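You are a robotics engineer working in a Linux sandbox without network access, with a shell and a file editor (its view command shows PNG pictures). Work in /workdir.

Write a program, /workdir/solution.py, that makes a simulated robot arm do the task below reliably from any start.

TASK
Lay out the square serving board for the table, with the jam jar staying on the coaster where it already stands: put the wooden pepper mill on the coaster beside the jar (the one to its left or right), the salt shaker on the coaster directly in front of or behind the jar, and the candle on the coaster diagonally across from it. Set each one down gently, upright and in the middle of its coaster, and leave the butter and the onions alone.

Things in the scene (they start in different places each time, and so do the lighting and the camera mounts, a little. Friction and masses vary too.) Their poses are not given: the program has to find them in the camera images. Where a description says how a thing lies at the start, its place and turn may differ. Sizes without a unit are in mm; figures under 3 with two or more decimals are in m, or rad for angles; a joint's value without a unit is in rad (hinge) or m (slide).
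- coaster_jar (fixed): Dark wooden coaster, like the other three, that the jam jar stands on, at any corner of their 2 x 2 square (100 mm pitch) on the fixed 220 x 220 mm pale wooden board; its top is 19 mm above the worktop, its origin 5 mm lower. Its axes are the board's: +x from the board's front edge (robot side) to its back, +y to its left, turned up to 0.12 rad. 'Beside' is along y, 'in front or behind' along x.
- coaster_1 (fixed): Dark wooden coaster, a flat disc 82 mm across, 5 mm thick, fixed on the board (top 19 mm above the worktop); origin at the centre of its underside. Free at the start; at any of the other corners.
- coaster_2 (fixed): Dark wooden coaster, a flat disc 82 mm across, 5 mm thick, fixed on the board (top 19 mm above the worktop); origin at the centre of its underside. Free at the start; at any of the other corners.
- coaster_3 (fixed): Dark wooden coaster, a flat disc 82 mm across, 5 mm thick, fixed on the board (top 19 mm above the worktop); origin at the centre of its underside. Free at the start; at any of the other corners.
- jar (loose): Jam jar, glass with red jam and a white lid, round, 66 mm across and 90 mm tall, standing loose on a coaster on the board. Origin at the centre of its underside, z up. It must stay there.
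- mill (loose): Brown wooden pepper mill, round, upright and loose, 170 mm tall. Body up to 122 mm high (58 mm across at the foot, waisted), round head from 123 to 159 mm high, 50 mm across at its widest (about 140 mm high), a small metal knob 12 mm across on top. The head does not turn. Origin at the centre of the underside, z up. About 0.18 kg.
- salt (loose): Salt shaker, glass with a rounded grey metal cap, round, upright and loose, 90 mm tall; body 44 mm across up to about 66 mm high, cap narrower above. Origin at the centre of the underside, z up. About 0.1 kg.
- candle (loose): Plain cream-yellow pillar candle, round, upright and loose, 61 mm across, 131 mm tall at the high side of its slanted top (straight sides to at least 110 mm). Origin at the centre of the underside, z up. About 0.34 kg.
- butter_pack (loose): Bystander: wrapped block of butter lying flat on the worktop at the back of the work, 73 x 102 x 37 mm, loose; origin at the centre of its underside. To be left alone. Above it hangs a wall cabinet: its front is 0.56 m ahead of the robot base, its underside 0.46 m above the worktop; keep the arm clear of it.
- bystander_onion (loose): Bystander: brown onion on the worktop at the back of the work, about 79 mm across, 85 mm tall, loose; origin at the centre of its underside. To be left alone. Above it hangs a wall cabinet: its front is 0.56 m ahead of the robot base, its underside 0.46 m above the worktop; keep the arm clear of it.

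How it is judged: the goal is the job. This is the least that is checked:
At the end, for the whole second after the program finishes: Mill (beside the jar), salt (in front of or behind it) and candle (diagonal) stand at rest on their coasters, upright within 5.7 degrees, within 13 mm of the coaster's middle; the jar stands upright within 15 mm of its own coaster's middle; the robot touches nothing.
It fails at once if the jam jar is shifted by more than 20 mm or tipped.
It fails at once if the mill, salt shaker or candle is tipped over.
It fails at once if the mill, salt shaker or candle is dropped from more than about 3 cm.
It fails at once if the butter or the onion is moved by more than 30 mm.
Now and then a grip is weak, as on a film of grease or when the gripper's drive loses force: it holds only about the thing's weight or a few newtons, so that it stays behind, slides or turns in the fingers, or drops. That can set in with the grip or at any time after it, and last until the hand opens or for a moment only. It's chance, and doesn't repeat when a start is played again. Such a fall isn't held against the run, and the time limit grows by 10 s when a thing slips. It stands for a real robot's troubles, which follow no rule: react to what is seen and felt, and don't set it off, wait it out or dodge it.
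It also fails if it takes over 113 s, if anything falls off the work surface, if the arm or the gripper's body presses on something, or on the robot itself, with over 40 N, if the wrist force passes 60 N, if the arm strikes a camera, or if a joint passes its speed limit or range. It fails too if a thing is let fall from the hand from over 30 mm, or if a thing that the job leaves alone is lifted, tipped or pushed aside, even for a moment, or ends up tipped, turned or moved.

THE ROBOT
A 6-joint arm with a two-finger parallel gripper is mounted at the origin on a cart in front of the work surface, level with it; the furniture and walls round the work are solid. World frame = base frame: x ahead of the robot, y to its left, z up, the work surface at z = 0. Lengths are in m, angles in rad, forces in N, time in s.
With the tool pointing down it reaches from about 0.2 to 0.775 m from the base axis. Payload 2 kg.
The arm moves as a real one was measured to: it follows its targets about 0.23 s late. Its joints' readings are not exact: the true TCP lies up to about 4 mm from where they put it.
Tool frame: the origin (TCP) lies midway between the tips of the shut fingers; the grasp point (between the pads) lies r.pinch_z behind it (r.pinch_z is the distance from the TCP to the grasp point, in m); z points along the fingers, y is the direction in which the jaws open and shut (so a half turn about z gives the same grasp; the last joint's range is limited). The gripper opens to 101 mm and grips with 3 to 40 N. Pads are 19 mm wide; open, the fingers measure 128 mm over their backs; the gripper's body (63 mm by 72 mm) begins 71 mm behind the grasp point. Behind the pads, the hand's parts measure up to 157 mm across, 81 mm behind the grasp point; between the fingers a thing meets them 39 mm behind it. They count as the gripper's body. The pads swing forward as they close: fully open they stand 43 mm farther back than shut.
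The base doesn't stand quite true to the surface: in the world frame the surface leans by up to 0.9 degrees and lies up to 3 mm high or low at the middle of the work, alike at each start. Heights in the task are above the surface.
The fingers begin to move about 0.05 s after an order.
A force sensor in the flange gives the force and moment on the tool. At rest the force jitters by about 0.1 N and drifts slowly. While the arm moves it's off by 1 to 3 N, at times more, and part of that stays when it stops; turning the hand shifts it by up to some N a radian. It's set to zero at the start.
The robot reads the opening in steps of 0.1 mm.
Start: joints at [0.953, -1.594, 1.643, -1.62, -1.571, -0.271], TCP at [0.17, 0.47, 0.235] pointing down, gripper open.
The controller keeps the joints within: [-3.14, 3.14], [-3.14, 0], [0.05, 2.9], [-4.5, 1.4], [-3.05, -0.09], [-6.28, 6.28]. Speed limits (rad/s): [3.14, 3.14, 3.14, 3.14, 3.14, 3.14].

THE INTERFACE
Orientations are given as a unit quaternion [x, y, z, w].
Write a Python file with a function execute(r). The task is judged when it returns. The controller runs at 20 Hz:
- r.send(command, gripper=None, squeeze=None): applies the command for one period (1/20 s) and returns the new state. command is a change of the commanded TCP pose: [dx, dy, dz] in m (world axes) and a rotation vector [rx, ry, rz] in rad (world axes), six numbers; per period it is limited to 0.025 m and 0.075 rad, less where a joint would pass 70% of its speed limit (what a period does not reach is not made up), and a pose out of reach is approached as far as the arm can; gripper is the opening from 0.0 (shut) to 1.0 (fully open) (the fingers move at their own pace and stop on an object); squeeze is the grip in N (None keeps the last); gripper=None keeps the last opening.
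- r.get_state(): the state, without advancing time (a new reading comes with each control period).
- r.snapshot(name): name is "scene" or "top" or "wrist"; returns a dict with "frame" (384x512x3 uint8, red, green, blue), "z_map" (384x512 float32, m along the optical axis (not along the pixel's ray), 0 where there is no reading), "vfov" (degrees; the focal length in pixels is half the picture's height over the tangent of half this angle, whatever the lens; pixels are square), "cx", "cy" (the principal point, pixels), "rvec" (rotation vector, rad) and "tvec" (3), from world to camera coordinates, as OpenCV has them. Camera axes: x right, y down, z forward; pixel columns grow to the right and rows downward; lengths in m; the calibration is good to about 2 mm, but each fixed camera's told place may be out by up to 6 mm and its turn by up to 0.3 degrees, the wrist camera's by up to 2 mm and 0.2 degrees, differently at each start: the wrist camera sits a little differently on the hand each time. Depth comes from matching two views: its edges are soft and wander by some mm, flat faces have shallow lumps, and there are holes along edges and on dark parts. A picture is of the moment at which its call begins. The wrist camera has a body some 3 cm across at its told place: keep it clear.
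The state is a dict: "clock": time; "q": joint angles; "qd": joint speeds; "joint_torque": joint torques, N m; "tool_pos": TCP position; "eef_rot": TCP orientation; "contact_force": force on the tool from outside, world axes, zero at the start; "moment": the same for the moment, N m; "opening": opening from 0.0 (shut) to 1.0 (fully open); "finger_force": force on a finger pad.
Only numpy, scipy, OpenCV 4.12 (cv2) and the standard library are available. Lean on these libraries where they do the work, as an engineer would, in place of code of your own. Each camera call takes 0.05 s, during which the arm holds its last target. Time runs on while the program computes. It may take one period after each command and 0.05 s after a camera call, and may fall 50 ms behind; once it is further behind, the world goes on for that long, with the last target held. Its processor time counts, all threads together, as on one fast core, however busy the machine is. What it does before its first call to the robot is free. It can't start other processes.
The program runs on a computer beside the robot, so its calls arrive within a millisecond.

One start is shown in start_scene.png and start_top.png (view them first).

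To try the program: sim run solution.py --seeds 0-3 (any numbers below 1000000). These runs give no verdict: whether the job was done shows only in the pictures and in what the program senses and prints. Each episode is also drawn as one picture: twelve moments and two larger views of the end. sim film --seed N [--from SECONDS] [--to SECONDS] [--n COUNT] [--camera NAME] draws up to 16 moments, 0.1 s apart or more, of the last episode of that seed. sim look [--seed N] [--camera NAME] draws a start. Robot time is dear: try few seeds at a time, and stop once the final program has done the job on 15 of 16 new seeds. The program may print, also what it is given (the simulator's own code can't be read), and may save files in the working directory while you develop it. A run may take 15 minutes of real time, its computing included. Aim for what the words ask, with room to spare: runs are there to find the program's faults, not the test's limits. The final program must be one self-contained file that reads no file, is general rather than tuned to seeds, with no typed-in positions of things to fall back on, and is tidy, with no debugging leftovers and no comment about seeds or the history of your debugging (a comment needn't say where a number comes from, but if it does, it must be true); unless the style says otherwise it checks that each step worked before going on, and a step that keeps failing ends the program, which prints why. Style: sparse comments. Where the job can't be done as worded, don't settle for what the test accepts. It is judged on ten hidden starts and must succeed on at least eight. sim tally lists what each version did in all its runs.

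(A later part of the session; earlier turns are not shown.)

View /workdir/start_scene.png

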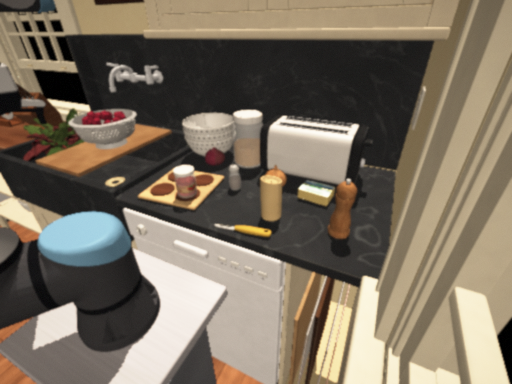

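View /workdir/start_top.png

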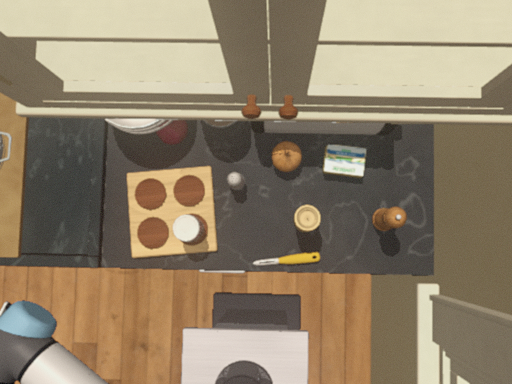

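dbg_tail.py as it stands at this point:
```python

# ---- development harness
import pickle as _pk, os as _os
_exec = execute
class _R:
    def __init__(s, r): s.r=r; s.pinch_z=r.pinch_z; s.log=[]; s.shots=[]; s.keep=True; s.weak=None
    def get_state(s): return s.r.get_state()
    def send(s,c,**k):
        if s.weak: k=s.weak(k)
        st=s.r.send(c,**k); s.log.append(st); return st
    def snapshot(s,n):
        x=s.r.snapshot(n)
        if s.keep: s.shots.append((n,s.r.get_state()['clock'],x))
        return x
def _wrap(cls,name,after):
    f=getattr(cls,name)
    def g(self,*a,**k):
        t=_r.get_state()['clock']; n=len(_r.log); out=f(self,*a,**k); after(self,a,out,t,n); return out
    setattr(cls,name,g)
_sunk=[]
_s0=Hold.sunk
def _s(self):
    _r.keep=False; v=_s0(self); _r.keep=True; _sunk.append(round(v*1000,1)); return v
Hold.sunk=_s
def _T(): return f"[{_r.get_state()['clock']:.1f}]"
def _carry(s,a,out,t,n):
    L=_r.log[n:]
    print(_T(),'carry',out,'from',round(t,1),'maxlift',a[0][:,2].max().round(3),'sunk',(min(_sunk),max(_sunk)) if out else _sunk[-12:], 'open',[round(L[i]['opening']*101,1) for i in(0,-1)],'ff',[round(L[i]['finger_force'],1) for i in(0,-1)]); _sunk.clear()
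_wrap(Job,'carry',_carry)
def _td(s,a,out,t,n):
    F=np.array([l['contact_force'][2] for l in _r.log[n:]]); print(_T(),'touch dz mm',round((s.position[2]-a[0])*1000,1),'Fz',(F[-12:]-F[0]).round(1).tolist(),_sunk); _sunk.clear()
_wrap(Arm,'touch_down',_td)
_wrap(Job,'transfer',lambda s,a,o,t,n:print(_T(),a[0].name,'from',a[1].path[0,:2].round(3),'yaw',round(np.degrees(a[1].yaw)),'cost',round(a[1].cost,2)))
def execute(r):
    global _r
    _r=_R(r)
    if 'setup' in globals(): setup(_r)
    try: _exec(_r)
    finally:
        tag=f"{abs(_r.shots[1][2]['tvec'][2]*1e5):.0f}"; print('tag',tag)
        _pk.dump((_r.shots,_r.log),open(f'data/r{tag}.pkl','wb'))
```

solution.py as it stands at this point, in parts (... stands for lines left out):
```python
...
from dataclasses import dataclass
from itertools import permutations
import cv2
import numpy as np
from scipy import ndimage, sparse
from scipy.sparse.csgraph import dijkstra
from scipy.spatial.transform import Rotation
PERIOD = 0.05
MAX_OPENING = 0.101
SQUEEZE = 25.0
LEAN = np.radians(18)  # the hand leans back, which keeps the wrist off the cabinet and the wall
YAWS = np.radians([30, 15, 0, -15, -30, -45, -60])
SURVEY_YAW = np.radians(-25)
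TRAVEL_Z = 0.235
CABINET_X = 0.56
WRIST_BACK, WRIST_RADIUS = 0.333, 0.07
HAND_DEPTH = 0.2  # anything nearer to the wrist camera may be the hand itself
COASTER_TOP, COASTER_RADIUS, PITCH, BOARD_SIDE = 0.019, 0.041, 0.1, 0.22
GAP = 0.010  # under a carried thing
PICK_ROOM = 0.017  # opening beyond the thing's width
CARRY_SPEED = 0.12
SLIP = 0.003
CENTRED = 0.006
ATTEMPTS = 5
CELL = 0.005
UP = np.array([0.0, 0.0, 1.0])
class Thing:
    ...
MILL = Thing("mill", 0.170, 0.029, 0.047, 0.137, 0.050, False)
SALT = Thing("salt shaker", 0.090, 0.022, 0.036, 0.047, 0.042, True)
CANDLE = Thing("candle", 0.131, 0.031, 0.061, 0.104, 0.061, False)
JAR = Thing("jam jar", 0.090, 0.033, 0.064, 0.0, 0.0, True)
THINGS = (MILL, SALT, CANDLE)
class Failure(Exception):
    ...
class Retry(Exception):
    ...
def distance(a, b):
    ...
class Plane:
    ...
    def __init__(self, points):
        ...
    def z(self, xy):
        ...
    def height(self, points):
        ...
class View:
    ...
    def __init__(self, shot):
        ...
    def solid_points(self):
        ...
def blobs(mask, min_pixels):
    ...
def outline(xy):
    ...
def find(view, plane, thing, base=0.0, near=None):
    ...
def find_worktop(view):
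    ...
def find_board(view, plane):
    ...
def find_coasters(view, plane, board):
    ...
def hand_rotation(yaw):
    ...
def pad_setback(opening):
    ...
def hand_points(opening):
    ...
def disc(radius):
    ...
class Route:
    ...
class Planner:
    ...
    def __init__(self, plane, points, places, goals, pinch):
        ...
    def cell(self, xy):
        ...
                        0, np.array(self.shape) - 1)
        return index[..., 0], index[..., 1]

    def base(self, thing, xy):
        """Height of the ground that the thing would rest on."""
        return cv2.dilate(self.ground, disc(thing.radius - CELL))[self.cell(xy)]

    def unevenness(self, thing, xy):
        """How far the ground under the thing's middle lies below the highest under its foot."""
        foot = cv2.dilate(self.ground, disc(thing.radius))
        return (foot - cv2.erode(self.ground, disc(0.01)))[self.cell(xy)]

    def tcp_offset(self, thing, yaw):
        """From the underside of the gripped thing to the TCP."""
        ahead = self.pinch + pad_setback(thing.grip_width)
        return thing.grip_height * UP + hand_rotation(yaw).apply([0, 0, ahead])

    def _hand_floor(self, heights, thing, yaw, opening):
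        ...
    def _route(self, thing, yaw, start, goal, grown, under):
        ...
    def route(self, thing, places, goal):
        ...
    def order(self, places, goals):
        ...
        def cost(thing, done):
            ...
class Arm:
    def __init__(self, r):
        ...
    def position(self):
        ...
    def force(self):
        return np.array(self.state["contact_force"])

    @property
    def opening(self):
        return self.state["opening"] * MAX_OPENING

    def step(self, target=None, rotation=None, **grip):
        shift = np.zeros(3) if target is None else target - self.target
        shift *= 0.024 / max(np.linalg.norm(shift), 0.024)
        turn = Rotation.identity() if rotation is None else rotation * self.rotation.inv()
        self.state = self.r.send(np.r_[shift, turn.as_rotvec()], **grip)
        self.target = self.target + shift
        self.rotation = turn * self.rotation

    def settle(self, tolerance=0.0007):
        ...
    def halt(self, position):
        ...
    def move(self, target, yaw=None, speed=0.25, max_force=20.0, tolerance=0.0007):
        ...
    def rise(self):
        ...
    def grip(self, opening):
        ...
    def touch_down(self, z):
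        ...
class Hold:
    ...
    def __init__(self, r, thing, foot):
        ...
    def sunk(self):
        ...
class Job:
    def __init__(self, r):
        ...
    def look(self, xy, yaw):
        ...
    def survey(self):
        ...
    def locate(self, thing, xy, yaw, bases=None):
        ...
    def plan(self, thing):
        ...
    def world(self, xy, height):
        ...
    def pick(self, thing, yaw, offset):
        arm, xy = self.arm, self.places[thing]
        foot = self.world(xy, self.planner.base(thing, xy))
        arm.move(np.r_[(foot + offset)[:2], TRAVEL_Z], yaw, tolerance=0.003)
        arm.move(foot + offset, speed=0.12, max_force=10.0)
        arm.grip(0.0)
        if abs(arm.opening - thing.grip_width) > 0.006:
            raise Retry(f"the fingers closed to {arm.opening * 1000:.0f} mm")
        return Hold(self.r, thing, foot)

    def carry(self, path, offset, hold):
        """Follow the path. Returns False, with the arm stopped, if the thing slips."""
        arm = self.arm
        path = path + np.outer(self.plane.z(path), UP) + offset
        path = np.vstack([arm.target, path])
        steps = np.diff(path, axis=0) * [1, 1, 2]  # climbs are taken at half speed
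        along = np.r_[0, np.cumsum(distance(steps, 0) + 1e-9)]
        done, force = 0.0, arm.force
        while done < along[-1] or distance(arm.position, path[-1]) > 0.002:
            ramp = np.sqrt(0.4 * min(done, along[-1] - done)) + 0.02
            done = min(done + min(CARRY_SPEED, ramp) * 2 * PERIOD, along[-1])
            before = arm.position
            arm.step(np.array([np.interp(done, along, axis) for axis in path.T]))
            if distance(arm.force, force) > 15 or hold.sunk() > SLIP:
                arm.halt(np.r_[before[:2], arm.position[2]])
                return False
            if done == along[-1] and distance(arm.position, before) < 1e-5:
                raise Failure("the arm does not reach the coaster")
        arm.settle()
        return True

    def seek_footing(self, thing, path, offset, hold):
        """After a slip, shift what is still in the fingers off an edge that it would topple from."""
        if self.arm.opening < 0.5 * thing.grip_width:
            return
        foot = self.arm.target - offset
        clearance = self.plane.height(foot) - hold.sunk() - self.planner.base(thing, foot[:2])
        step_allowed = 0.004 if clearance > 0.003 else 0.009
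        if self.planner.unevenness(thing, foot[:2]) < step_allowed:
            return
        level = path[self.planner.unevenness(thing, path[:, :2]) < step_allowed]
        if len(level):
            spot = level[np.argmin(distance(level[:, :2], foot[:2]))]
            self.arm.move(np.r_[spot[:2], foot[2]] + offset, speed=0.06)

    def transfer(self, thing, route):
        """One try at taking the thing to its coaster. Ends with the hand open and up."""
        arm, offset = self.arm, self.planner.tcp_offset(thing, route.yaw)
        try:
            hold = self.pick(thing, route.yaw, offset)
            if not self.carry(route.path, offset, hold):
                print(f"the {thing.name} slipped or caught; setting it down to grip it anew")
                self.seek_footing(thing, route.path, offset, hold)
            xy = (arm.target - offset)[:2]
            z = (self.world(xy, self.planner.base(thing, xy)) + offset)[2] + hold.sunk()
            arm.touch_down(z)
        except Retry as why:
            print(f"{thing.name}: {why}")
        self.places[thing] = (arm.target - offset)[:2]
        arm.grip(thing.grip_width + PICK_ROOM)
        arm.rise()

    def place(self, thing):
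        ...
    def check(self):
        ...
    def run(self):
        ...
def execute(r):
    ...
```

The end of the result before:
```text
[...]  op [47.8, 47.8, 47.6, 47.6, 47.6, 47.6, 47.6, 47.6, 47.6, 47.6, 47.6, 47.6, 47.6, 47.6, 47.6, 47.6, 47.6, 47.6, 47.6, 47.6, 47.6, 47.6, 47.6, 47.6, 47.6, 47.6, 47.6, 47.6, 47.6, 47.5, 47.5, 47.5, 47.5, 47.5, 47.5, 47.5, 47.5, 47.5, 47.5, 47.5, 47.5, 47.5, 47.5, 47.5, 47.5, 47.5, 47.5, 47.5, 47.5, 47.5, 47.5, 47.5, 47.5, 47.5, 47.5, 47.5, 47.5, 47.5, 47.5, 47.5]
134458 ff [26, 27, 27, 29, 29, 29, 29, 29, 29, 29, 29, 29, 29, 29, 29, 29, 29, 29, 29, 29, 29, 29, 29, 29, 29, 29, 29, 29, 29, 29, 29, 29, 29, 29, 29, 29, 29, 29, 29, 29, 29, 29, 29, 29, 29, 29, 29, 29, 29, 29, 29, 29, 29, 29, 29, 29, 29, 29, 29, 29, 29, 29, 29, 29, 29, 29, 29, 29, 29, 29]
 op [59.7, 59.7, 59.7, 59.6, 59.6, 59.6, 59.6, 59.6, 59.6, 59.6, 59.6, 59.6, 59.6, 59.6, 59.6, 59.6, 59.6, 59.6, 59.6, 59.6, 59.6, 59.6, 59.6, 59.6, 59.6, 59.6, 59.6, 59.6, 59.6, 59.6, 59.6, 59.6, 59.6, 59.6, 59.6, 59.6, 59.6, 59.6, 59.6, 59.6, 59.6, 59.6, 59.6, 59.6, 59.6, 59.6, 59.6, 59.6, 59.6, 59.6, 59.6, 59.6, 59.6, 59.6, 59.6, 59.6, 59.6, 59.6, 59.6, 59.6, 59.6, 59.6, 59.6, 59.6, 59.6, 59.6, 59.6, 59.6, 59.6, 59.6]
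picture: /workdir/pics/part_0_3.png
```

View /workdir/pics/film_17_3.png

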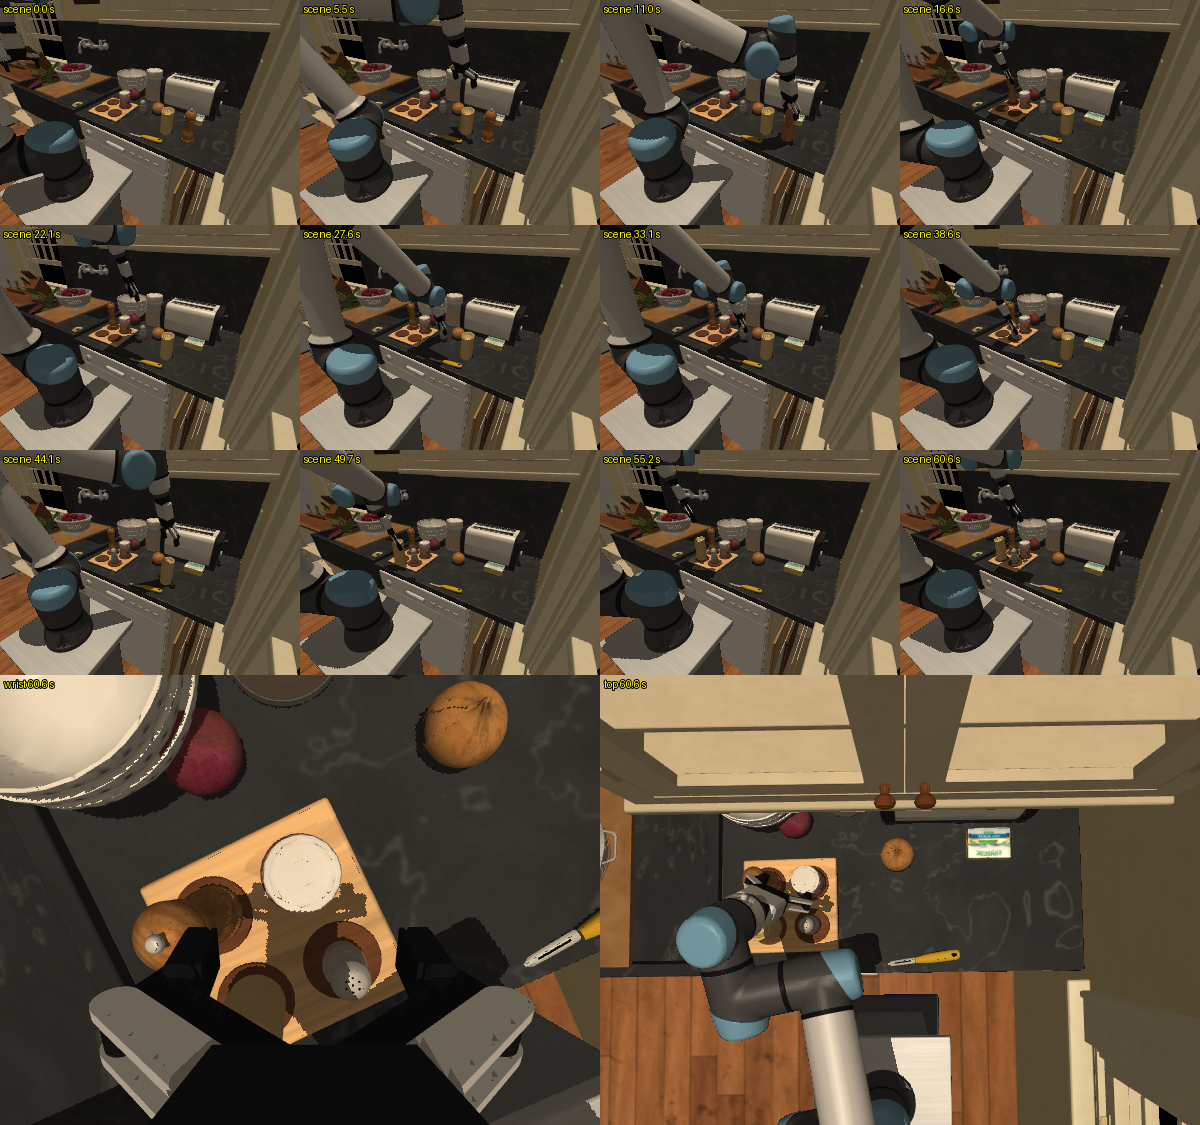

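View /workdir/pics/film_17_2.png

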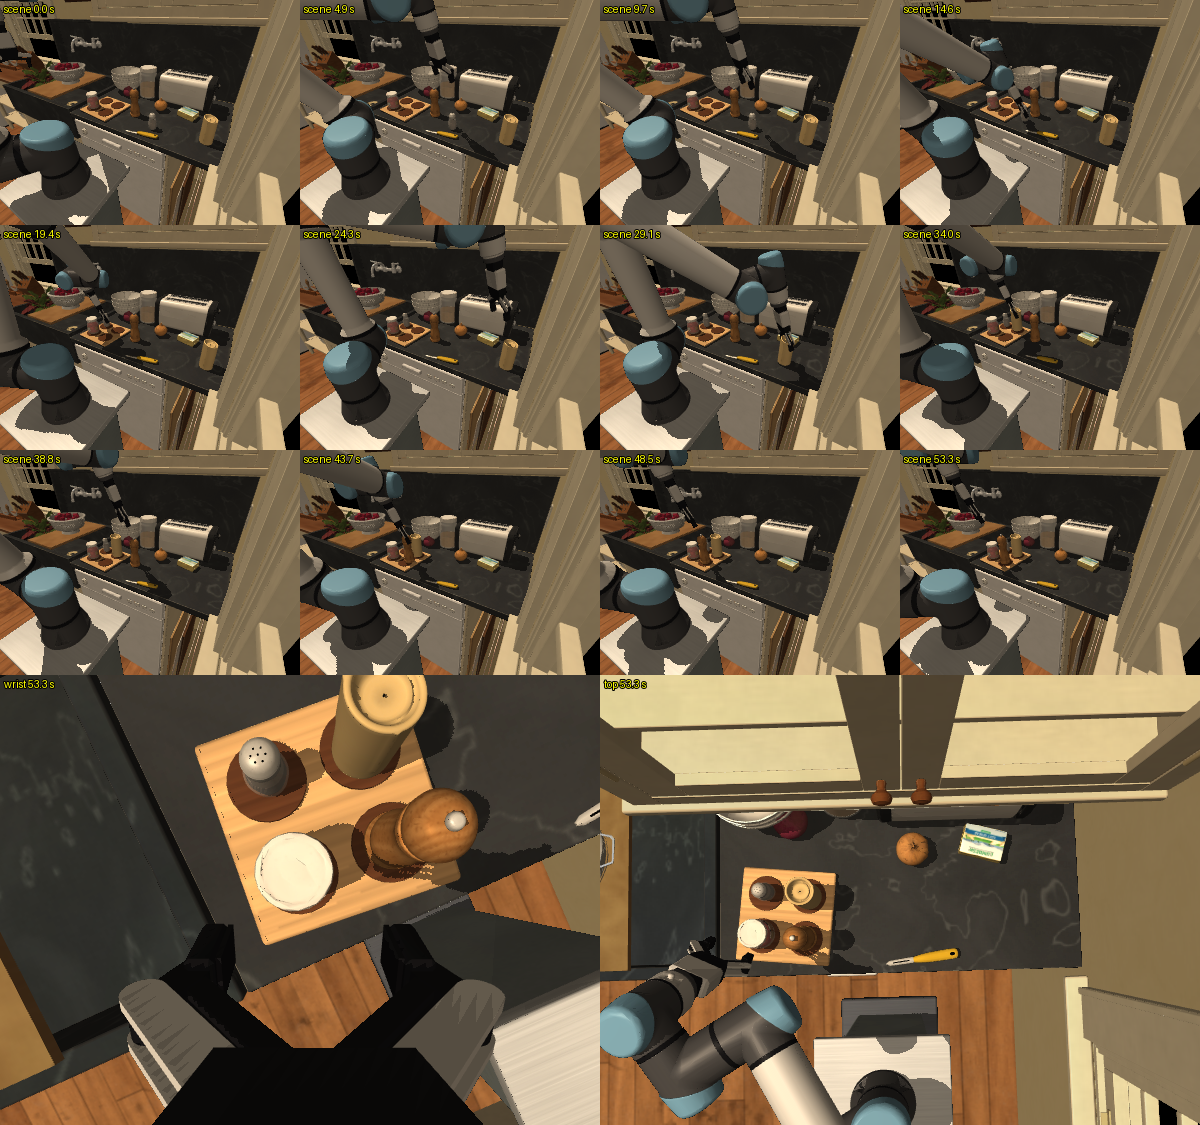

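```bash
cd /workdir; python3 - <<'E'
s=open('solution.py').read()
def rep(a,b):
    global s
    assert a in s,a
    s=s.replace(a,b)
rep('''    def step(self, target=None''','''    @property
    def gripping(self):
        return self.state["finger_force"] > 0.4 * SQUEEZE

    def step(self, target=None''')
rep("if distance(arm.force, force) > 15 or hold.sunk() > SLIP:","if not arm.gripping or distance(arm.force, force) > 15 or hold.sunk() > SLIP:")
rep('''        return Hold(self.r, thing, foot)''','''        if not arm.gripping:
            raise Retry("the grip is weak")
        return Hold(self.r, thing, foot)''')
open('solution.py','w').write(s)
E
cat > inj.py <<'E'

def setup(R):
    done=set(); c0=Job.carry; rng=np.random.default_rng()
    Arm.gripping=property(lambda s:True)
    def carry(self,path,offset,hold):
        key=round(offset[2],3)
        if key not in done:
            done.add(key)
            on=np.argmax(self.planner.ground[self.planner.cell(path)]>0.01)
            d=int(rng.choice([-14,-8,-5,-3,-1,2,6])); spot=path[max(on+d,4),:2]
            def weak(k):
                st=R.get_state()
                if distance((st['tool_pos']-offset)[:2],spot)<0.008:
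                    R.weak=None; print(_T(),'INJECT drop',d*5,'mm from edge'); return dict(gripper=st['opening']+0.035)
                return k
            R.weak=weak
        return c0(self,path,offset,hold)
    Job.carry=carry
    _wrap(Job,'seek_footing',lambda s,a,o,t,n:print(_T(),'footing moved',np.round(_r.log[-1]['tool_pos']-_r.log[n-1]['tool_pos'],3)))
E
cat solution.py dbg_tail.py inj.py > dbg.py; time sim run dbg.py --seeds 8-11 | grep -v "carry True"
```

```text
seed 8: ran (22.12 s, 0.97 s of it while the program computed)
  peaks (forces smoothed over 0.04 s; joint_speed as a share of its limit): {'wrist_N': 5.8, 'joint_speed': 0.33}
  printed:
    [14.3] INJECT drop -25 mm from edge
    [14.9] carry False from 12.6 maxlift 0.029 sunk [0.1, 0.1, 0.1, 0.1, 0.1, 0.1, 0.1, 0.1, 0.1, 0.1, 0.1, 13.2] open [47.4, 50.9] ff [23.4, 0.1]
    the mill slipped or caught; setting it down to grip it anew
    [15.5] footing moved [ 0.   -0.01 -0.  ]
    [18.2] touch dz mm -4.4 Fz [1.0, 1.0, 0.8, 0.7, 0.5, 0.5, 0.5, 0.7, 0.5, 0.2, 0.3, 0.4] [15.3, 19.4]
    [19.3] mill from [ 0.461 -0.007] yaw -30 cost 0.56
    stopped: the mill is not seen standing upright
    tag 133417
seed 9: ran (29.13 s, 1.13 s of it while the program computed)
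  peaks (forces smoothed over 0.04 s; joint_speed as a share of its limit): {'wrist_N': 5.23, 'joint_speed': 0.36}
  printed:
    [13.9] carry False from 11.7 maxlift 0.029 sunk [0.1, 0.1, 0.0, 0.1, 0.1, 0.1, 0.1, 0.1, 0.1, 0.0, 0.1, 3.2] open [47.4, 47.1] ff [23.4, 26.9]
    the mill slipped or caught; setting it down to grip it anew
    [13.9] footing moved [0. 0. 0.]
    [16.0] touch dz mm 0.4 Fz [-0.2, -0.2, -0.3, 2.6, 4.8, 6.8, 7.3, 6.1, 4.9, 3.9, 3.5, 3.3] [3.2, 3.2]
    [17.3] mill from [ 0.453 -0.05 ] yaw -30 cost 0.59
    [22.3] INJECT drop -5 mm from edge
    [22.9] carry False from 21.2 maxlift 0.029 sunk [0.1, 0.1, 0.2, 0.1, 0.1, 0.1, 0.1, 0.1, 0.2, 0.1, 0.1, 9.7] open [47.4, 50.8] ff [23.4, 0.1]
    the mill slipped or caught; setting it down to grip it anew
    [23.6] footing moved [-0.     0.008 -0.   ]
    [25.2] touch dz mm -4.4 Fz [0.1, 0.4, 0.5, 0.3, 0.2, 0.1, -0.0, 0.1, -0.3, -0.3, -0.2, 0.1] [10.4, 9.7]
    [26.3] mill from [0.49  0.063] yaw -30 cost 0.46
    stopped: the mill is not seen standing upright
    tag 134128
seed 10: ran (22.0 s, 1.05 s of it while the program computed)
  peaks (forces smoothed over 0.04 s; joint_speed as a share of its limit): {'wrist_N': 4.89, 'joint_speed': 0.35}
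  printed:
    [13.9] INJECT drop -25 mm from edge
    [14.6] carry False from 11.9 maxlift 0.029 sunk [0.1, 0.1, 0.1, 0.1, 0.2, 0.2, 0.1, 0.1, 0.2, 0.2, 0.1, 13.2] open [47.5, 50.9] ff [23.5, 0.1]
    the mill slipped or caught; setting it down to grip it anew
    [15.2] footing moved [-0.    -0.014 -0.   ]
    [18.0] touch dz mm -4.4 Fz [1.0, 0.8, 0.4, 0.5, 0.6, 0.9, 0.9, 0.9, 0.3, 0.1, 0.1, -0.1] [14.7, 16.7]
    [19.2] mill from [ 0.449 -0.066] yaw -30 cost 0.6
    stopped: the mill is not seen standing upright
    tag 135359
seed 11: ran (23.08 s, 0.98 s of it while the program computed)
  peaks (forces smoothed over 0.04 s; joint_speed as a share of its limit): {'wrist_N': 4.65, 'joint_speed': 0.34}
  printed:
    [16.3] INJECT drop -5 mm from edge
    [16.9] carry False from 10.9 maxlift 0.029 sunk [0.1, 0.0, 0.1, 0.0, -0.0, 0.0, -0.0, 0.0, 0.1, 0.0, 0.1, 9.4] open [47.8, 51.3] ff [23.4, 0.1]
    the mill slipped or caught; setting it down to grip it anew
    [18.0] footing moved [ 0.016  0.024 -0.   ]
    [19.2] touch dz mm -0.6 Fz [-0.0, -0.2, 0.5, 1.4, 2.7, 4.2, 4.8, 4.0, 2.8, 2.4, 2.1, 1.7] [10.6, 8.6]
    [20.3] mill from [ 0.423 -0.374] yaw -30 cost 1.13
    stopped: the mill is not seen standing upright
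    tag 131138
seed 8 drawn, picture: /workdir/pics/film_21_8.png
seed 9 drawn, picture: /workdir/pics/film_21_9.png
seed 10 drawn, picture: /workdir/pics/film_21_10.png
seed 11 drawn, picture: /workdir/pics/film_21_11.png
4 run

real	1m12.516s
user	0m0.033s
sys	0m0.000s
```

```bash
cd /workdir; sim film --seed 8 --from 14.2 --to 20.2 --n 16 --camera wrist; sim film --seed 9 --from 22.2 --to 27 --n 16 --camera wrist;  sim film --seed 11 --from 16.2 --to 21 --n 16 --camera wrist; sim film --seed 8 --from 14.2 --to 20.2 --n 16 --camera scene
```

```text
picture: /workdir/pics/part_1_8.png
picture: /workdir/pics/part_2_9.png
picture: /workdir/pics/part_3_11.png
picture: /workdir/pics/part_4_8.png
```

View /workdir/pics/part_1_8.png

View /workdir/pics/part_2_9.png

View /workdir/pics/part_3_11.png

View /workdir/pics/part_4_8.png

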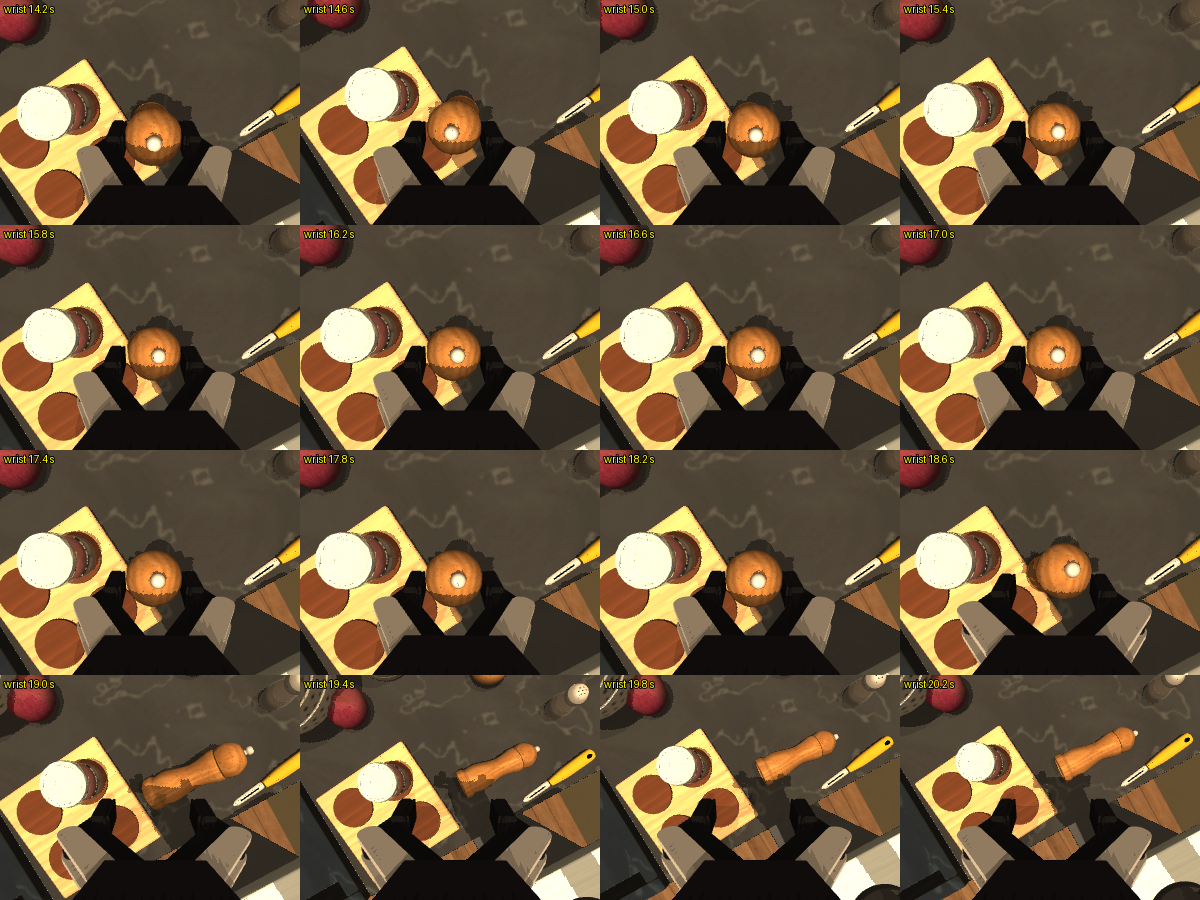

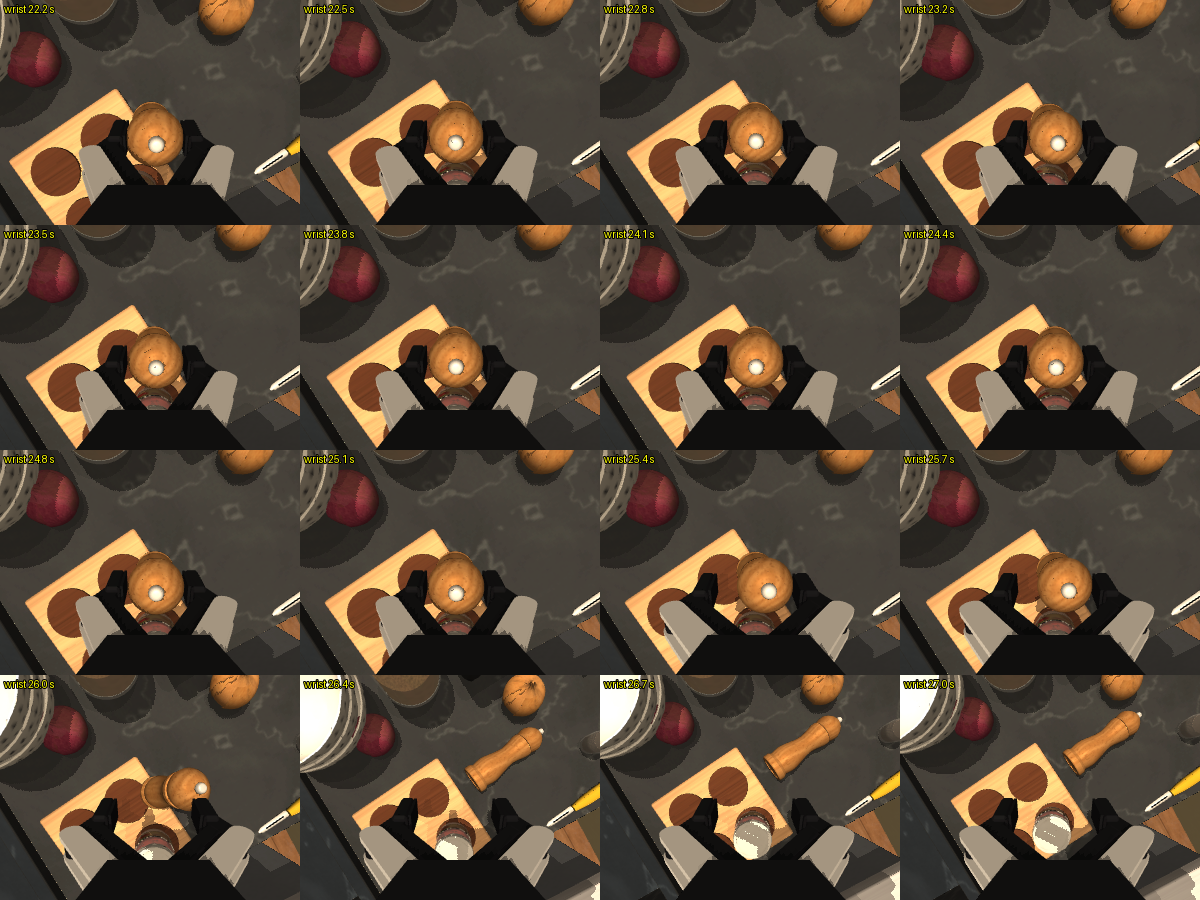

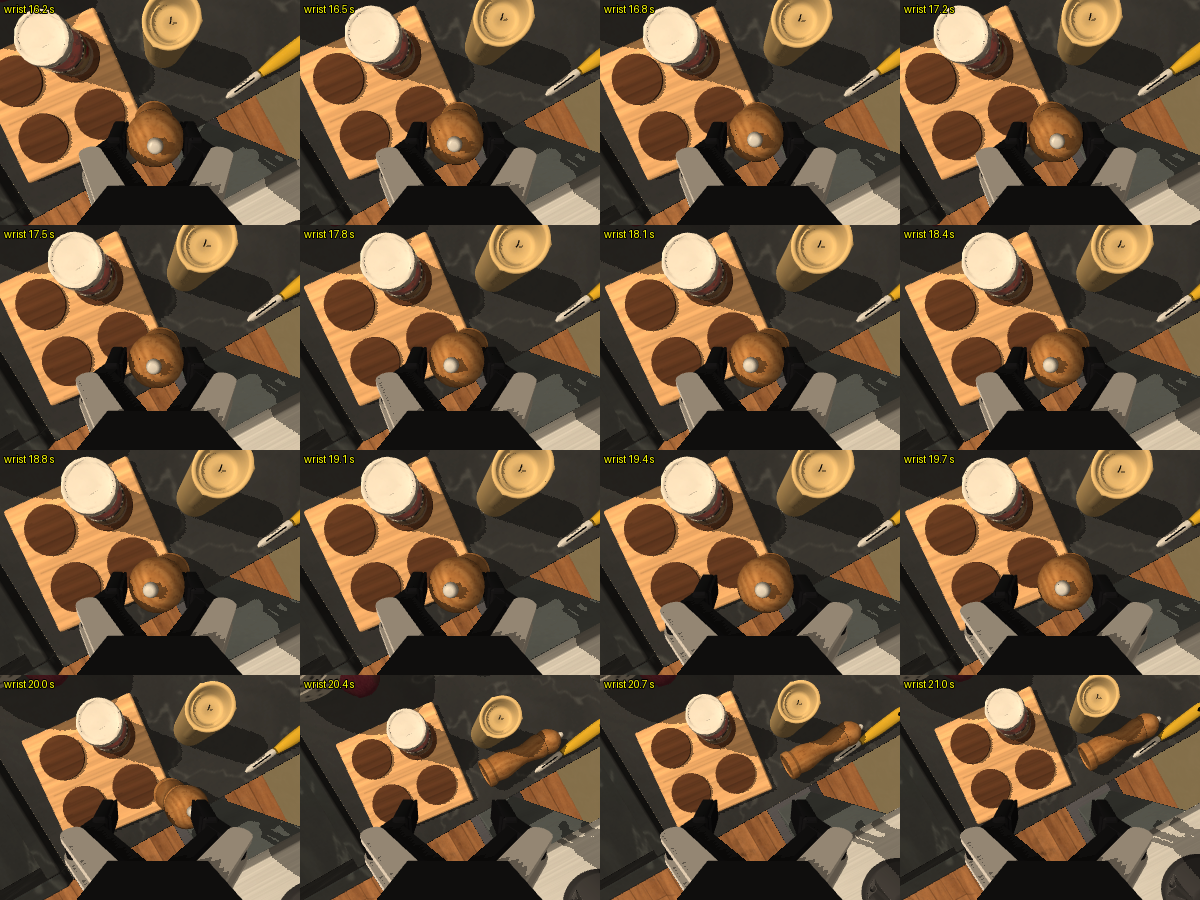

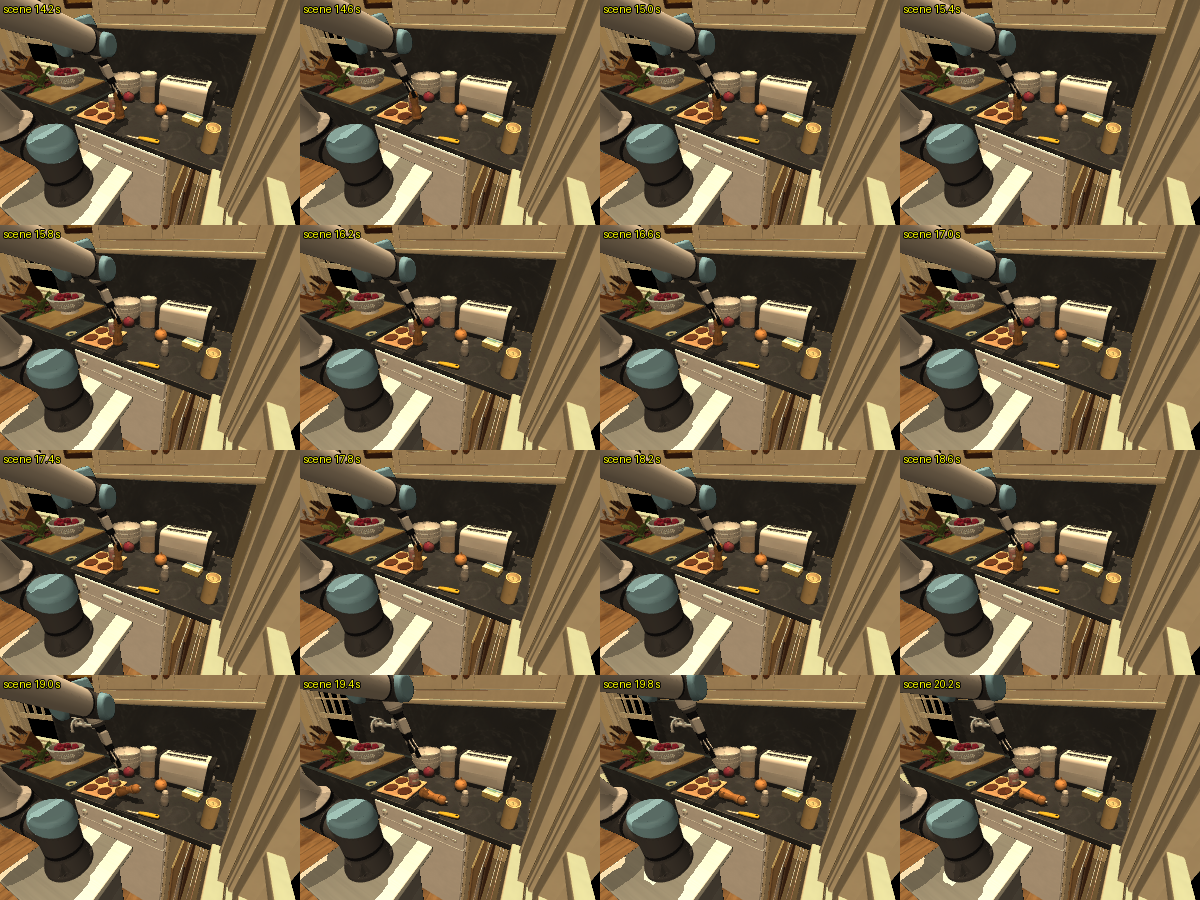

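```bash
cd /workdir; python3 - <<'E'
s=open('solution.py').read()
def rep(a,b):
    global s
    assert a in s,a
    s=s.replace(a,b)
a=s.index("    def unevenness(");b=s.index("    def tcp_offset")
s=s[:a]+'''    def level(self, thing, xy):
        """Whether the thing would stand flat at xy, or a little way off it."""
        highest = cv2.dilate(self.ground, disc(thing.radius + 0.015))
        return (highest - cv2.erode(self.ground, disc(0.02)))[self.cell(xy)] < 0.003

    def to_level_ground(self, thing, path, xy):
        """The stretch of the path from xy to the nearest level spot on it."""
        here = np.argmin(distance(path[:, :2], xy))
        spots = np.append(np.flatnonzero(self.level(thing, path)), len(path) - 1)
        spot = spots[np.argmin(np.abs(spots - here))]
        stretch = path[here:spot + 1] if spot >= here else path[spot:here + 1][::-1]
        return np.vstack([np.r_[xy, stretch[0, 2]], stretch])

'''+s[b:]
a=s.index("    def seek_footing(");b=s.index("        except Retry as why:")
s=s[:a]+'''    def set_down(self, thing, offset, hold):
        xy = (self.arm.target - offset)[:2]
        z = (self.world(xy, self.planner.base(thing, xy)) + offset)[2]
        self.arm.touch_down(z + hold.sunk())
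        return xy

    def regrip(self, thing, offset, hold, room):
        """Grip again with the fingers staying round the thing, so that it cannot topple."""
        sunk = hold.sunk()
        if sunk > 0.04:
            raise Retry("it has left the fingers")
        self.arm.step(gripper=(thing.grip_width + room) / MAX_OPENING)
        self.arm.move(self.arm.target - sunk * UP, speed=0.06, max_force=10.0, tolerance=0.002)
        self.arm.grip(0.0)
        return Hold(self.r, thing, self.arm.target - offset)

    def transfer(self, thing, route):
        """One try at taking the thing to its coaster. Ends with the hand open and up."""
        arm, offset = self.arm, self.planner.tcp_offset(thing, route.yaw)
        try:
            hold = self.pick(thing, route.yaw, offset)
            arrived = self.carry(route.path, offset, hold)
            xy = self.set_down(thing, offset, hold)
            for room in (0.004, 0.010, PICK_ROOM):
                if arrived or self.planner.level(thing, xy):
                    break
                hold = self.regrip(thing, offset, hold, room)
                arrived = self.carry(self.planner.to_level_ground(thing, route.path, xy), offset, hold)
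                xy = self.set_down(thing, offset, hold)
'''+s[b:]
rep('''            if not arm.gripping or distance(arm.force, force) > 15 or hold.sunk() > SLIP:
''','''            slipping = hold.sunk() > SLIP or not arm.gripping
            over_obstacle = self.plane.height(before - offset) > 0.04
            if (slipping and not over_obstacle) or distance(arm.force, force) > 15:
''')
rep('''arm.position[2]])
                return False''','''arm.position[2]])
                print("the load slipped or caught; setting it down")
                return False''')
open('solution.py','w').write(s)
E
sed -i "s/_wrap(Job,'seek_footing'.*/_wrap(Job,'regrip',lambda s,a,o,t,n:print(_T(),'regrip',a[3],round(s.arm.opening*1000,1)))/" inj.py
sed -i "s/^_wrap(Arm,'touch_down',_td)/&\n_wrap(Job,'regrip',lambda s,a,o,t,n:print(_T(),'regrip',a[3],round(s.arm.opening*1000,1)))/" dbg_tail.py; sed -i '$d' inj.py
cat solution.py dbg_tail.py inj.py > dbg.py; time sim run dbg.py --seeds 8-11 | cut -c1-190
```

```text
seed 8: ran (57.13 s, 1.27 s of it while the program computed)
  peaks (forces smoothed over 0.04 s; joint_speed as a share of its limit): {'wrist_N': 37.51, 'joint_speed': 0.35}
  printed:
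    [13.7] INJECT drop -70 mm from edge
    the load slipped or caught; setting it down
    [14.3] carry False from 12.5 maxlift 0.029 sunk [0.2, 0.1, 0.1, 0.1, 0.2, 0.1, 0.1, 0.2, 0.1, 0.1, 0.2, 10.9] open [47.4, 50.9] ff [23.5, 0.0]
    [15.7] touch dz mm -4.4 Fz [0.5, 0.6, 0.7, 0.8, 0.4, 0.7, 0.9, 0.7, 0.2, 0.3, 0.2, 0.1] [13.9]
    [16.9] mill from [ 0.461 -0.007] yaw -30 cost 0.56
    [24.2] carry True from 20.9 maxlift 0.029 sunk (0.0, 0.2) open [47.4, 47.4] ff [23.5, 25.0]
    [26.2] touch dz mm -0.5 Fz [0.4, 0.7, 0.1, 0.3, 2.9, 5.5, 6.1, 5.1, 4.3, 3.7, 3.1, 2.9] [0.1]
    [27.4] mill from [0.421 0.069] yaw -30 cost 0.47
    the mill stands 0.7 mm from its coaster's middle
    the load slipped or caught; setting it down
    [35.1] carry False from 34.2 maxlift 0.029 sunk [-0.0, -0.0, 0.5, 2.3, 4.9] open [59.6, 59.4] ff [27.4, 29.5]
    [36.6] touch dz mm -4.5 Fz [0.6, 0.6, 0.6, 0.6, 0.9, 0.8, 0.3, -1.8, -3.3, -4.6, -5.3, -5.8] [5.6]
    [38.1] candle from [ 0.411 -0.394] yaw -45 cost 1.08
    [47.3] INJECT drop -25 mm from edge
    the load slipped or caught; setting it down
    [47.9] carry False from 42.4 maxlift 0.029 sunk [0.0, -0.0, -0.0, 0.0, -0.0, -0.0, -0.0, 0.0, -0.0, -0.0, -0.0, 12.8] open [59.6, 63.1] ff [28.6, 0.2]
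    [49.5] touch dz mm -4.4 Fz [1.8, 1.6, 1.7, 2.0, 1.6, 1.6, 1.9, 1.6, 1.0, 0.8, 0.1, -0.1] [13.6]
    [50.4] regrip 0.004 60.8
    the load slipped or caught; setting it down
    [51.1] carry False from 50.4 maxlift 0.028 sunk [9.1, -0.0, 0.0, 0.2, 0.3] open [60.8, 60.5] ff [23.8, 27.9]
    [52.0] touch dz mm 1.7 Fz [0.5, 0.3, 0.3, 2.0, 4.3, 6.3, 7.2, 6.9, 6.4, 5.8, 5.1, 4.9] [0.3]
    [52.7] regrip 0.01 60.4
    [53.9] carry True from 52.7 maxlift 0.028 sunk (-0.0, 0.3) open [60.4, 60.1] ff [24.8, 27.2]
    stopped: the arm does not reach its target
    tag 133417
seed 9: ran (60.75 s, 1.2 s of it while the program computed)
  peaks (forces smoothed over 0.04 s; joint_speed as a share of its limit): {'wrist_N': 10.15, 'joint_speed': 0.51}
  printed:
    [13.6] INJECT drop -15 mm from edge
    the load slipped or caught; setting it down
    [14.2] carry False from 11.6 maxlift 0.029 sunk [0.1, 0.1, 0.0, 0.1, 0.1, 0.0, 0.1, 0.0, 0.1, 0.0, 0.0, 10.0] open [47.4, 50.9] ff [23.4, 0.1]
    [16.1] touch dz mm -4.3 Fz [0.9, 1.2, 1.4, 0.8, 1.2, 1.3, 1.2, 0.8, 0.5, 0.8, 0.7, 0.1] [11.9]
    [16.9] regrip 0.004 47.5
    [18.1] carry True from 16.9 maxlift 0.029 sunk (0.0, 5.2) open [47.5, 47.4] ff [23.0, 24.7]
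    [19.9] touch dz mm 2.5 Fz [0.5, 0.3, 0.2, 0.4, 3.5, 5.0, 5.9, 4.7, 4.2, 4.1, 3.5, 3.0] [0.2]
    [21.1] mill from [ 0.453 -0.05 ] yaw -30 cost 0.59
    [28.5] carry True from 25.3 maxlift 0.029 sunk (-0.0, 0.2) open [47.6, 47.5] ff [24.0, 24.8]
    [30.3] touch dz mm 0.7 Fz [0.8, 0.5, 0.6, 0.5, 2.7, 5.3, 6.0, 5.2, 4.3, 3.8, 3.2, 3.1] [0.1]
    [31.5] mill from [0.492 0.072] yaw -30 cost 0.45
    the mill stands 0.5 mm from its coaster's middle
    [42.8] INJECT drop 10 mm from edge
    the load slipped or caught; setting it down
    [43.4] carry False from 37.9 maxlift 0.029 sunk [0.1, 0.1, 0.1, 0.1, 0.1, 0.1, 0.1, 0.1, 0.1, 0.1, 0.1, 9.2] open [59.9, 63.4] ff [25.7, 0.2]
    [44.9] touch dz mm -4.2 Fz [-0.4, 0.1, 0.4, 0.2, 0.4, 0.1, -0.1, -0.3, -0.2, -0.8, -0.4, -0.3] [9.4]
    [45.7] regrip 0.004 60.9
    [46.8] carry True from 45.7 maxlift 0.029 sunk (0.0, 4.0) open [60.9, 60.8] ff [24.0, 27.6]
    [48.0] touch dz mm 4.0 Fz [2.3, 3.4, 4.0, 4.2, 5.2, 6.6, 6.9, 6.2, 5.6, 5.4, 5.1, 5.1] [0.1]
    [49.4] candle from [ 0.387 -0.302] yaw -15 cost 1.39
    the load slipped or caught; setting it down
    [55.6] carry False from 53.5 maxlift 0.029 sunk [0.1, 0.1, 0.1, 0.1, 0.1, 0.1, 0.1, 0.1, 0.1, 0.1, 1.9, 9.4] open [59.4, 59.2] ff [26.5, 25.4]
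    [57.1] touch dz mm -4.4 Fz [1.8, 1.7, 1.6, 1.9, 1.9, 1.4, 1.5, -0.2, -1.5, -2.1, -2.6, -2.9] [9.5]
    [58.5] candle from [0.497 0.155] yaw -15 cost 0.64
    the candle stands 5.8 mm from its coaster's middle
    stopped: there is no clear way to take the salt shaker to its coaster
    tag 134128
seed 10: ran (111.22 s, 1.82 s of it while the program computed)
  peaks (forces smoothed over 0.04 s; joint_speed as a share of its limit): {'wrist_N': 19.67, 'joint_speed': 0.53}
  printed:
    [13.3] INJECT drop -70 mm from edge
    the load slipped or caught; setting it down
    [13.9] carry False from 11.8 maxlift 0.03 sunk [0.1, 0.0, 0.1, 0.1, -0.0, 0.1, 0.1, 0.0, 0.1, 0.1, 0.1, 14.0] open [47.5, 50.9] ff [23.5, 0.0]
    [15.3] touch dz mm -4.2 Fz [0.7, 0.1, 0.1, 0.6, 0.2, 0.5, 0.2, 0.8, 0.3, 0.4, 0.3, 0.3] [15.4]
    [16.5] mill from [ 0.449 -0.066] yaw -30 cost 0.6
    [23.8] carry True from 20.5 maxlift 0.03 sunk (-0.0, 0.2) open [47.5, 47.5] ff [23.4, 24.9]
    [25.9] touch dz mm -0.9 Fz [0.3, 0.7, 1.1, 0.1, 3.5, 5.3, 6.4, 5.1, 4.7, 4.2, 3.7, 3.3] [0.1]
    [27.1] mill from [0.413 0.048] yaw -30 cost 0.47
    the mill stands 0.1 mm from its coaster's middle
    the load slipped or caught; setting it down
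    [33.9] carry False from 33.1 maxlift 0.03 sunk [-0.2, -0.2, 0.7, 2.6, 5.1] open [60.8, 60.9] ff [13.9, 9.4]
    [35.4] touch dz mm -4.5 Fz [-0.2, -0.0, 0.4, 0.2, 0.3, 0.4, -0.1, -0.9, -1.1, -1.7, -1.6, -1.7] [5.9]
    [36.9] candle from [ 0.46  -0.182] yaw -15 cost 0.64
    [44.2] INJECT drop 10 mm from edge
    the load slipped or caught; setting it down
    [44.8] carry False from 40.9 maxlift 0.03 sunk [0.0, 0.0, 0.1, 0.1, 0.0, 0.0, 0.1, 0.0, 0.0, 0.1, 0.1, 8.6] open [60.5, 64.1] ff [26.6, 0.5]
    [45.6] touch dz mm 1.3 Fz [-0.2, 0.1, 1.3, 2.2, 3.0, 3.3, 3.4, 3.2, 2.3, 1.5, 1.4, 1.1] [8.4]
    [46.5] regrip 0.004 62.9
    the load slipped or caught; setting it down
    [47.4] carry False from 46.5 maxlift 0.029 sunk [8.3, -0.0, 0.0, 0.2, 0.4, 0.4] open [62.9, 62.6] ff [23.4, 27.2]
    [48.7] touch dz mm 3.0 Fz [0.3, -0.1, 0.5, 2.7, 4.4, 6.4, 7.0, 6.7, 6.1, 5.5, 5.2, 4.8] [0.4]
    [49.4] regrip 0.01 62.0
    [50.5] carry True from 49.4 maxlift 0.029 sunk (0.0, 0.3) open [62.0, 61.9] ff [24.5, 27.4]
    [53.1] touch dz mm 5.4 Fz [20.3, 21.0, 22.0, 22.4, 23.1, 24.5, 22.4, 18.1, 14.3, 11.3, 9.6, 8.5] [0.2]
    [54.5] candle from [ 0.46  -0.181] yaw -15 cost 0.64
    [60.6] carry True from 58.7 maxlift 0.03 sunk (0.0, 0.1) open [60.5, 60.5] ff [26.5, 28.3]
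    [62.5] touch dz mm -0.3 Fz [0.3, 0.6, 0.4, 2.9, 5.7, 8.8, 9.4, 8.0, 6.7, 5.7, 5.0, 4.7] [0.1]
    [64.0] candle from [0.404 0.162] yaw -30 cost 0.12
    the candle stands 0.4 mm from its coaster's middle
    the load slipped or caught; setting it down
    [72.2] carry False from 70.9 maxlift 0.029 sunk [-0.0, 0.1, 0.2, 0.1, 0.1, 0.1, 0.2, 0.2, 7.5] open [40.4, 37.7] ff [21.9, 27.8]
    [73.3] touch dz mm 0.5 Fz [0.1, 0.3, 0.6, 0.5, 3.5, 5.5, 6.8, 5.9, 4.5, 3.8, 3.2, 3.0] [7.5]
    [75.1] salt shaker from [ 0.413 -0.341] yaw -15 cost 2.64
    [83.6] INJECT drop -25 mm from edge
    the load slipped or caught; setting it down
    [84.2] carry False from 79.6 maxlift 0.029 sunk [0.1, 0.1, 0.1, 0.1, 0.1, 0.1, 0.1, 0.1, 0.1, 0.1, 0.1, 12.0] open [39.9, 43.4] ff [22.2, 0.2]
    [88.2] touch dz mm -4.3 Fz [5.6, 5.7, 6.0, 5.6, 5.5, 5.2, 0.7, 0.9, 0.9, 0.5, 0.4, 0.5] [14.9]
    [88.9] regrip 0.004 40.9
    [90.0] carry True from 88.9 maxlift 0.026 sunk (-0.5, 0.1) open [40.9, 40.8] ff [22.9, 23.6]
    [91.9] touch dz mm 1.7 Fz [0.5, 0.5, 0.8, 0.5, 3.6, 6.6, 7.8, 6.1, 4.7, 3.3, 2.6, 2.2] [0.0]
    [93.7] salt shaker from [ 0.415 -0.316] yaw -15 cost 2.62
    [100.7] carry True from 98.7 maxlift 0.029 sunk (-0.0, 0.2) open [40.6, 40.5] ff [22.2, 23.5]
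    [102.5] touch dz mm 0.8 Fz [0.2, -0.2, 0.2, -0.2, 3.5, 6.5, 7.3, 6.2, 4.7, 3.0, 2.4, 2.1] [0.1]
    [104.2] salt shaker from [0.408 0.071] yaw 15 cost 0.35
    the salt shaker stands 0.2 mm from its coaster's middle
    the board is laid out
    tag 135359
seed 11: ran (93.38 s, 1.63 s of it while the program computed)
  peaks (forces smoothed over 0.04 s; joint_speed as a share of its limit): {'wrist_N': 22.85, 'joint_speed': 0.62}
  printed:
    [16.6] INJECT drop 30 mm from edge
    the load slipped or caught; setting it down
    [17.2] carry False from 10.9 maxlift 0.029 sunk [0.0, -0.0, -0.0, 0.0, -0.0, 0.0, 0.0, 0.0, 0.1, -0.0, 0.1, 10.1] open [47.8, 51.3] ff [23.3, 0.0]
    [18.8] touch dz mm -4.3 Fz [-0.2, -0.3, -0.2, 0.4, 0.1, -0.2, 0.0, -0.0, 0.0, -0.3, -0.3, 0.2] [9.9]
    [19.6] regrip 0.004 47.8
    [20.6] carry True from 19.6 maxlift 0.029 sunk (-0.0, 4.1) open [47.8, 47.8] ff [22.9, 24.9]
    [22.2] touch dz mm 2.7 Fz [0.6, 0.5, 0.2, 2.9, 5.3, 7.4, 8.0, 6.8, 5.9, 4.8, 4.3, 3.8] [0.1]
    [23.3] mill from [ 0.423 -0.374] yaw -30 cost 1.14
    [29.4] carry True from 27.2 maxlift 0.029 sunk (-0.0, 0.2) open [47.8, 47.6] ff [23.4, 24.8]
    [31.4] touch dz mm -0.5 Fz [-0.0, -0.1, 0.1, -0.3, 2.5, 4.6, 5.5, 4.2, 3.7, 3.1, 2.6, 2.2] [0.2]
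    [32.6] mill from [0.391 0.181] yaw -30 cost 0.19
    the mill stands 0.0 mm from its coaster's middle
    [39.2] INJECT drop -5 mm from edge
    the load slipped or caught; setting it down
    [39.8] carry False from 37.8 maxlift 0.029 sunk [0.1, 0.1, 0.1, 0.0, 0.1, 0.1, 0.1, 0.1, 0.1, 0.0, 0.1, 9.2] open [60.1, 63.6] ff [26.2, 0.7]
    [40.7] touch dz mm 0.8 Fz [1.2, 2.2, 2.7, 3.0, 3.2, 3.1, 3.2, 2.9, 2.3, 1.7, 1.6, 1.5] [8.4]
    [41.6] regrip 0.004 61.8
    the load slipped or caught; setting it down
    [42.7] carry False from 41.6 maxlift 0.029 sunk [8.7, 0.0, 0.0, 0.2, 0.2, 0.3, 0.3, 0.3] open [61.8, 61.5] ff [22.4, 26.6]
    [44.2] touch dz mm 2.4 Fz [0.0, 0.2, 0.5, 1.1, 3.3, 5.5, 6.4, 6.1, 5.2, 4.5, 4.0, 3.8] [0.3]
    [44.9] regrip 0.01 61.4
    [46.1] carry True from 44.9 maxlift 0.029 sunk (-0.0, 0.2) open [61.4, 61.1] ff [23.8, 26.4]
    [48.9] touch dz mm 4.9 Fz [21.9, 22.6, 22.1, 23.7, 24.3, 24.3, 23.6, 18.0, 13.4, 10.2, 8.0, 6.9] [0.1]
    [50.3] candle from [0.442 0.034] yaw -15 cost 0.43
    [56.4] carry True from 54.6 maxlift 0.029 sunk (0.0, 0.1) open [60.1, 60.0] ff [25.7, 27.8]
    [58.3] touch dz mm 0.2 Fz [-0.1, 0.2, -0.0, 0.4, 3.7, 5.8, 6.9, 6.2, 5.4, 4.7, 4.1, 3.5] [0.1]
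    [59.8] candle from [0.416 0.164] yaw -30 cost 0.13
    the candle stands 1.5 mm from its coaster's middle
    [70.0] INJECT drop 10 mm from edge
    the load slipped or caught; setting it down
    [70.6] carry False from 66.4 maxlift 0.029 sunk [0.2, 0.2, 0.2, 0.2, 0.2, 0.1, 0.2, 0.2, 0.2, 0.2, 0.2, 8.6] open [40.1, 43.5] ff [21.8, 0.3]
    [71.5] touch dz mm -2.5 Fz [0.7, 1.3, 2.0, 2.5, 3.0, 3.4, 4.2, 3.6, 2.7, 1.8, 1.9, 1.2] [12.0]
    [72.5] regrip 0.004 41.0
    [73.7] carry True from 72.5 maxlift 0.029 sunk (-0.3, 12.2) open [41.0, 40.9] ff [23.0, 23.0]
    [75.4] touch dz mm 2.1 Fz [0.0, -0.1, -0.0, 0.9, 3.0, 5.2, 5.9, 5.1, 4.2, 3.8, 3.0, 2.5] [-0.2]
    [77.1] salt shaker from [ 0.44  -0.228] yaw 15 cost 1.08
    [82.6] carry True from 81.6 maxlift 0.029 sunk (0.0, 0.2) open [39.9, 39.9] ff [22.5, 23.5]
    [84.5] touch dz mm 0.6 Fz [0.2, -0.1, -0.2, 0.1, 4.1, 7.3, 8.4, 6.9, 4.7, 2.9, 2.5, 1.8] [0.1]
    [86.2] salt shaker from [0.408 0.165] yaw 30 cost 0.16
    the salt shaker stands 2.8 mm from its coaster's middle
    the board is laid out
    tag 131138
seed 8 drawn, picture: /workdir/pics/film_25_8.png
seed 9 drawn, picture: /workdir/pics/film_25_9.png
seed 10 drawn, picture: /workdir/pics/film_25_10.png
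seed 11 drawn, picture: /workdir/pics/film_25_11.png
4 run

real	3m48.027s
user	0m0.025s
sys	0m0.007s
```

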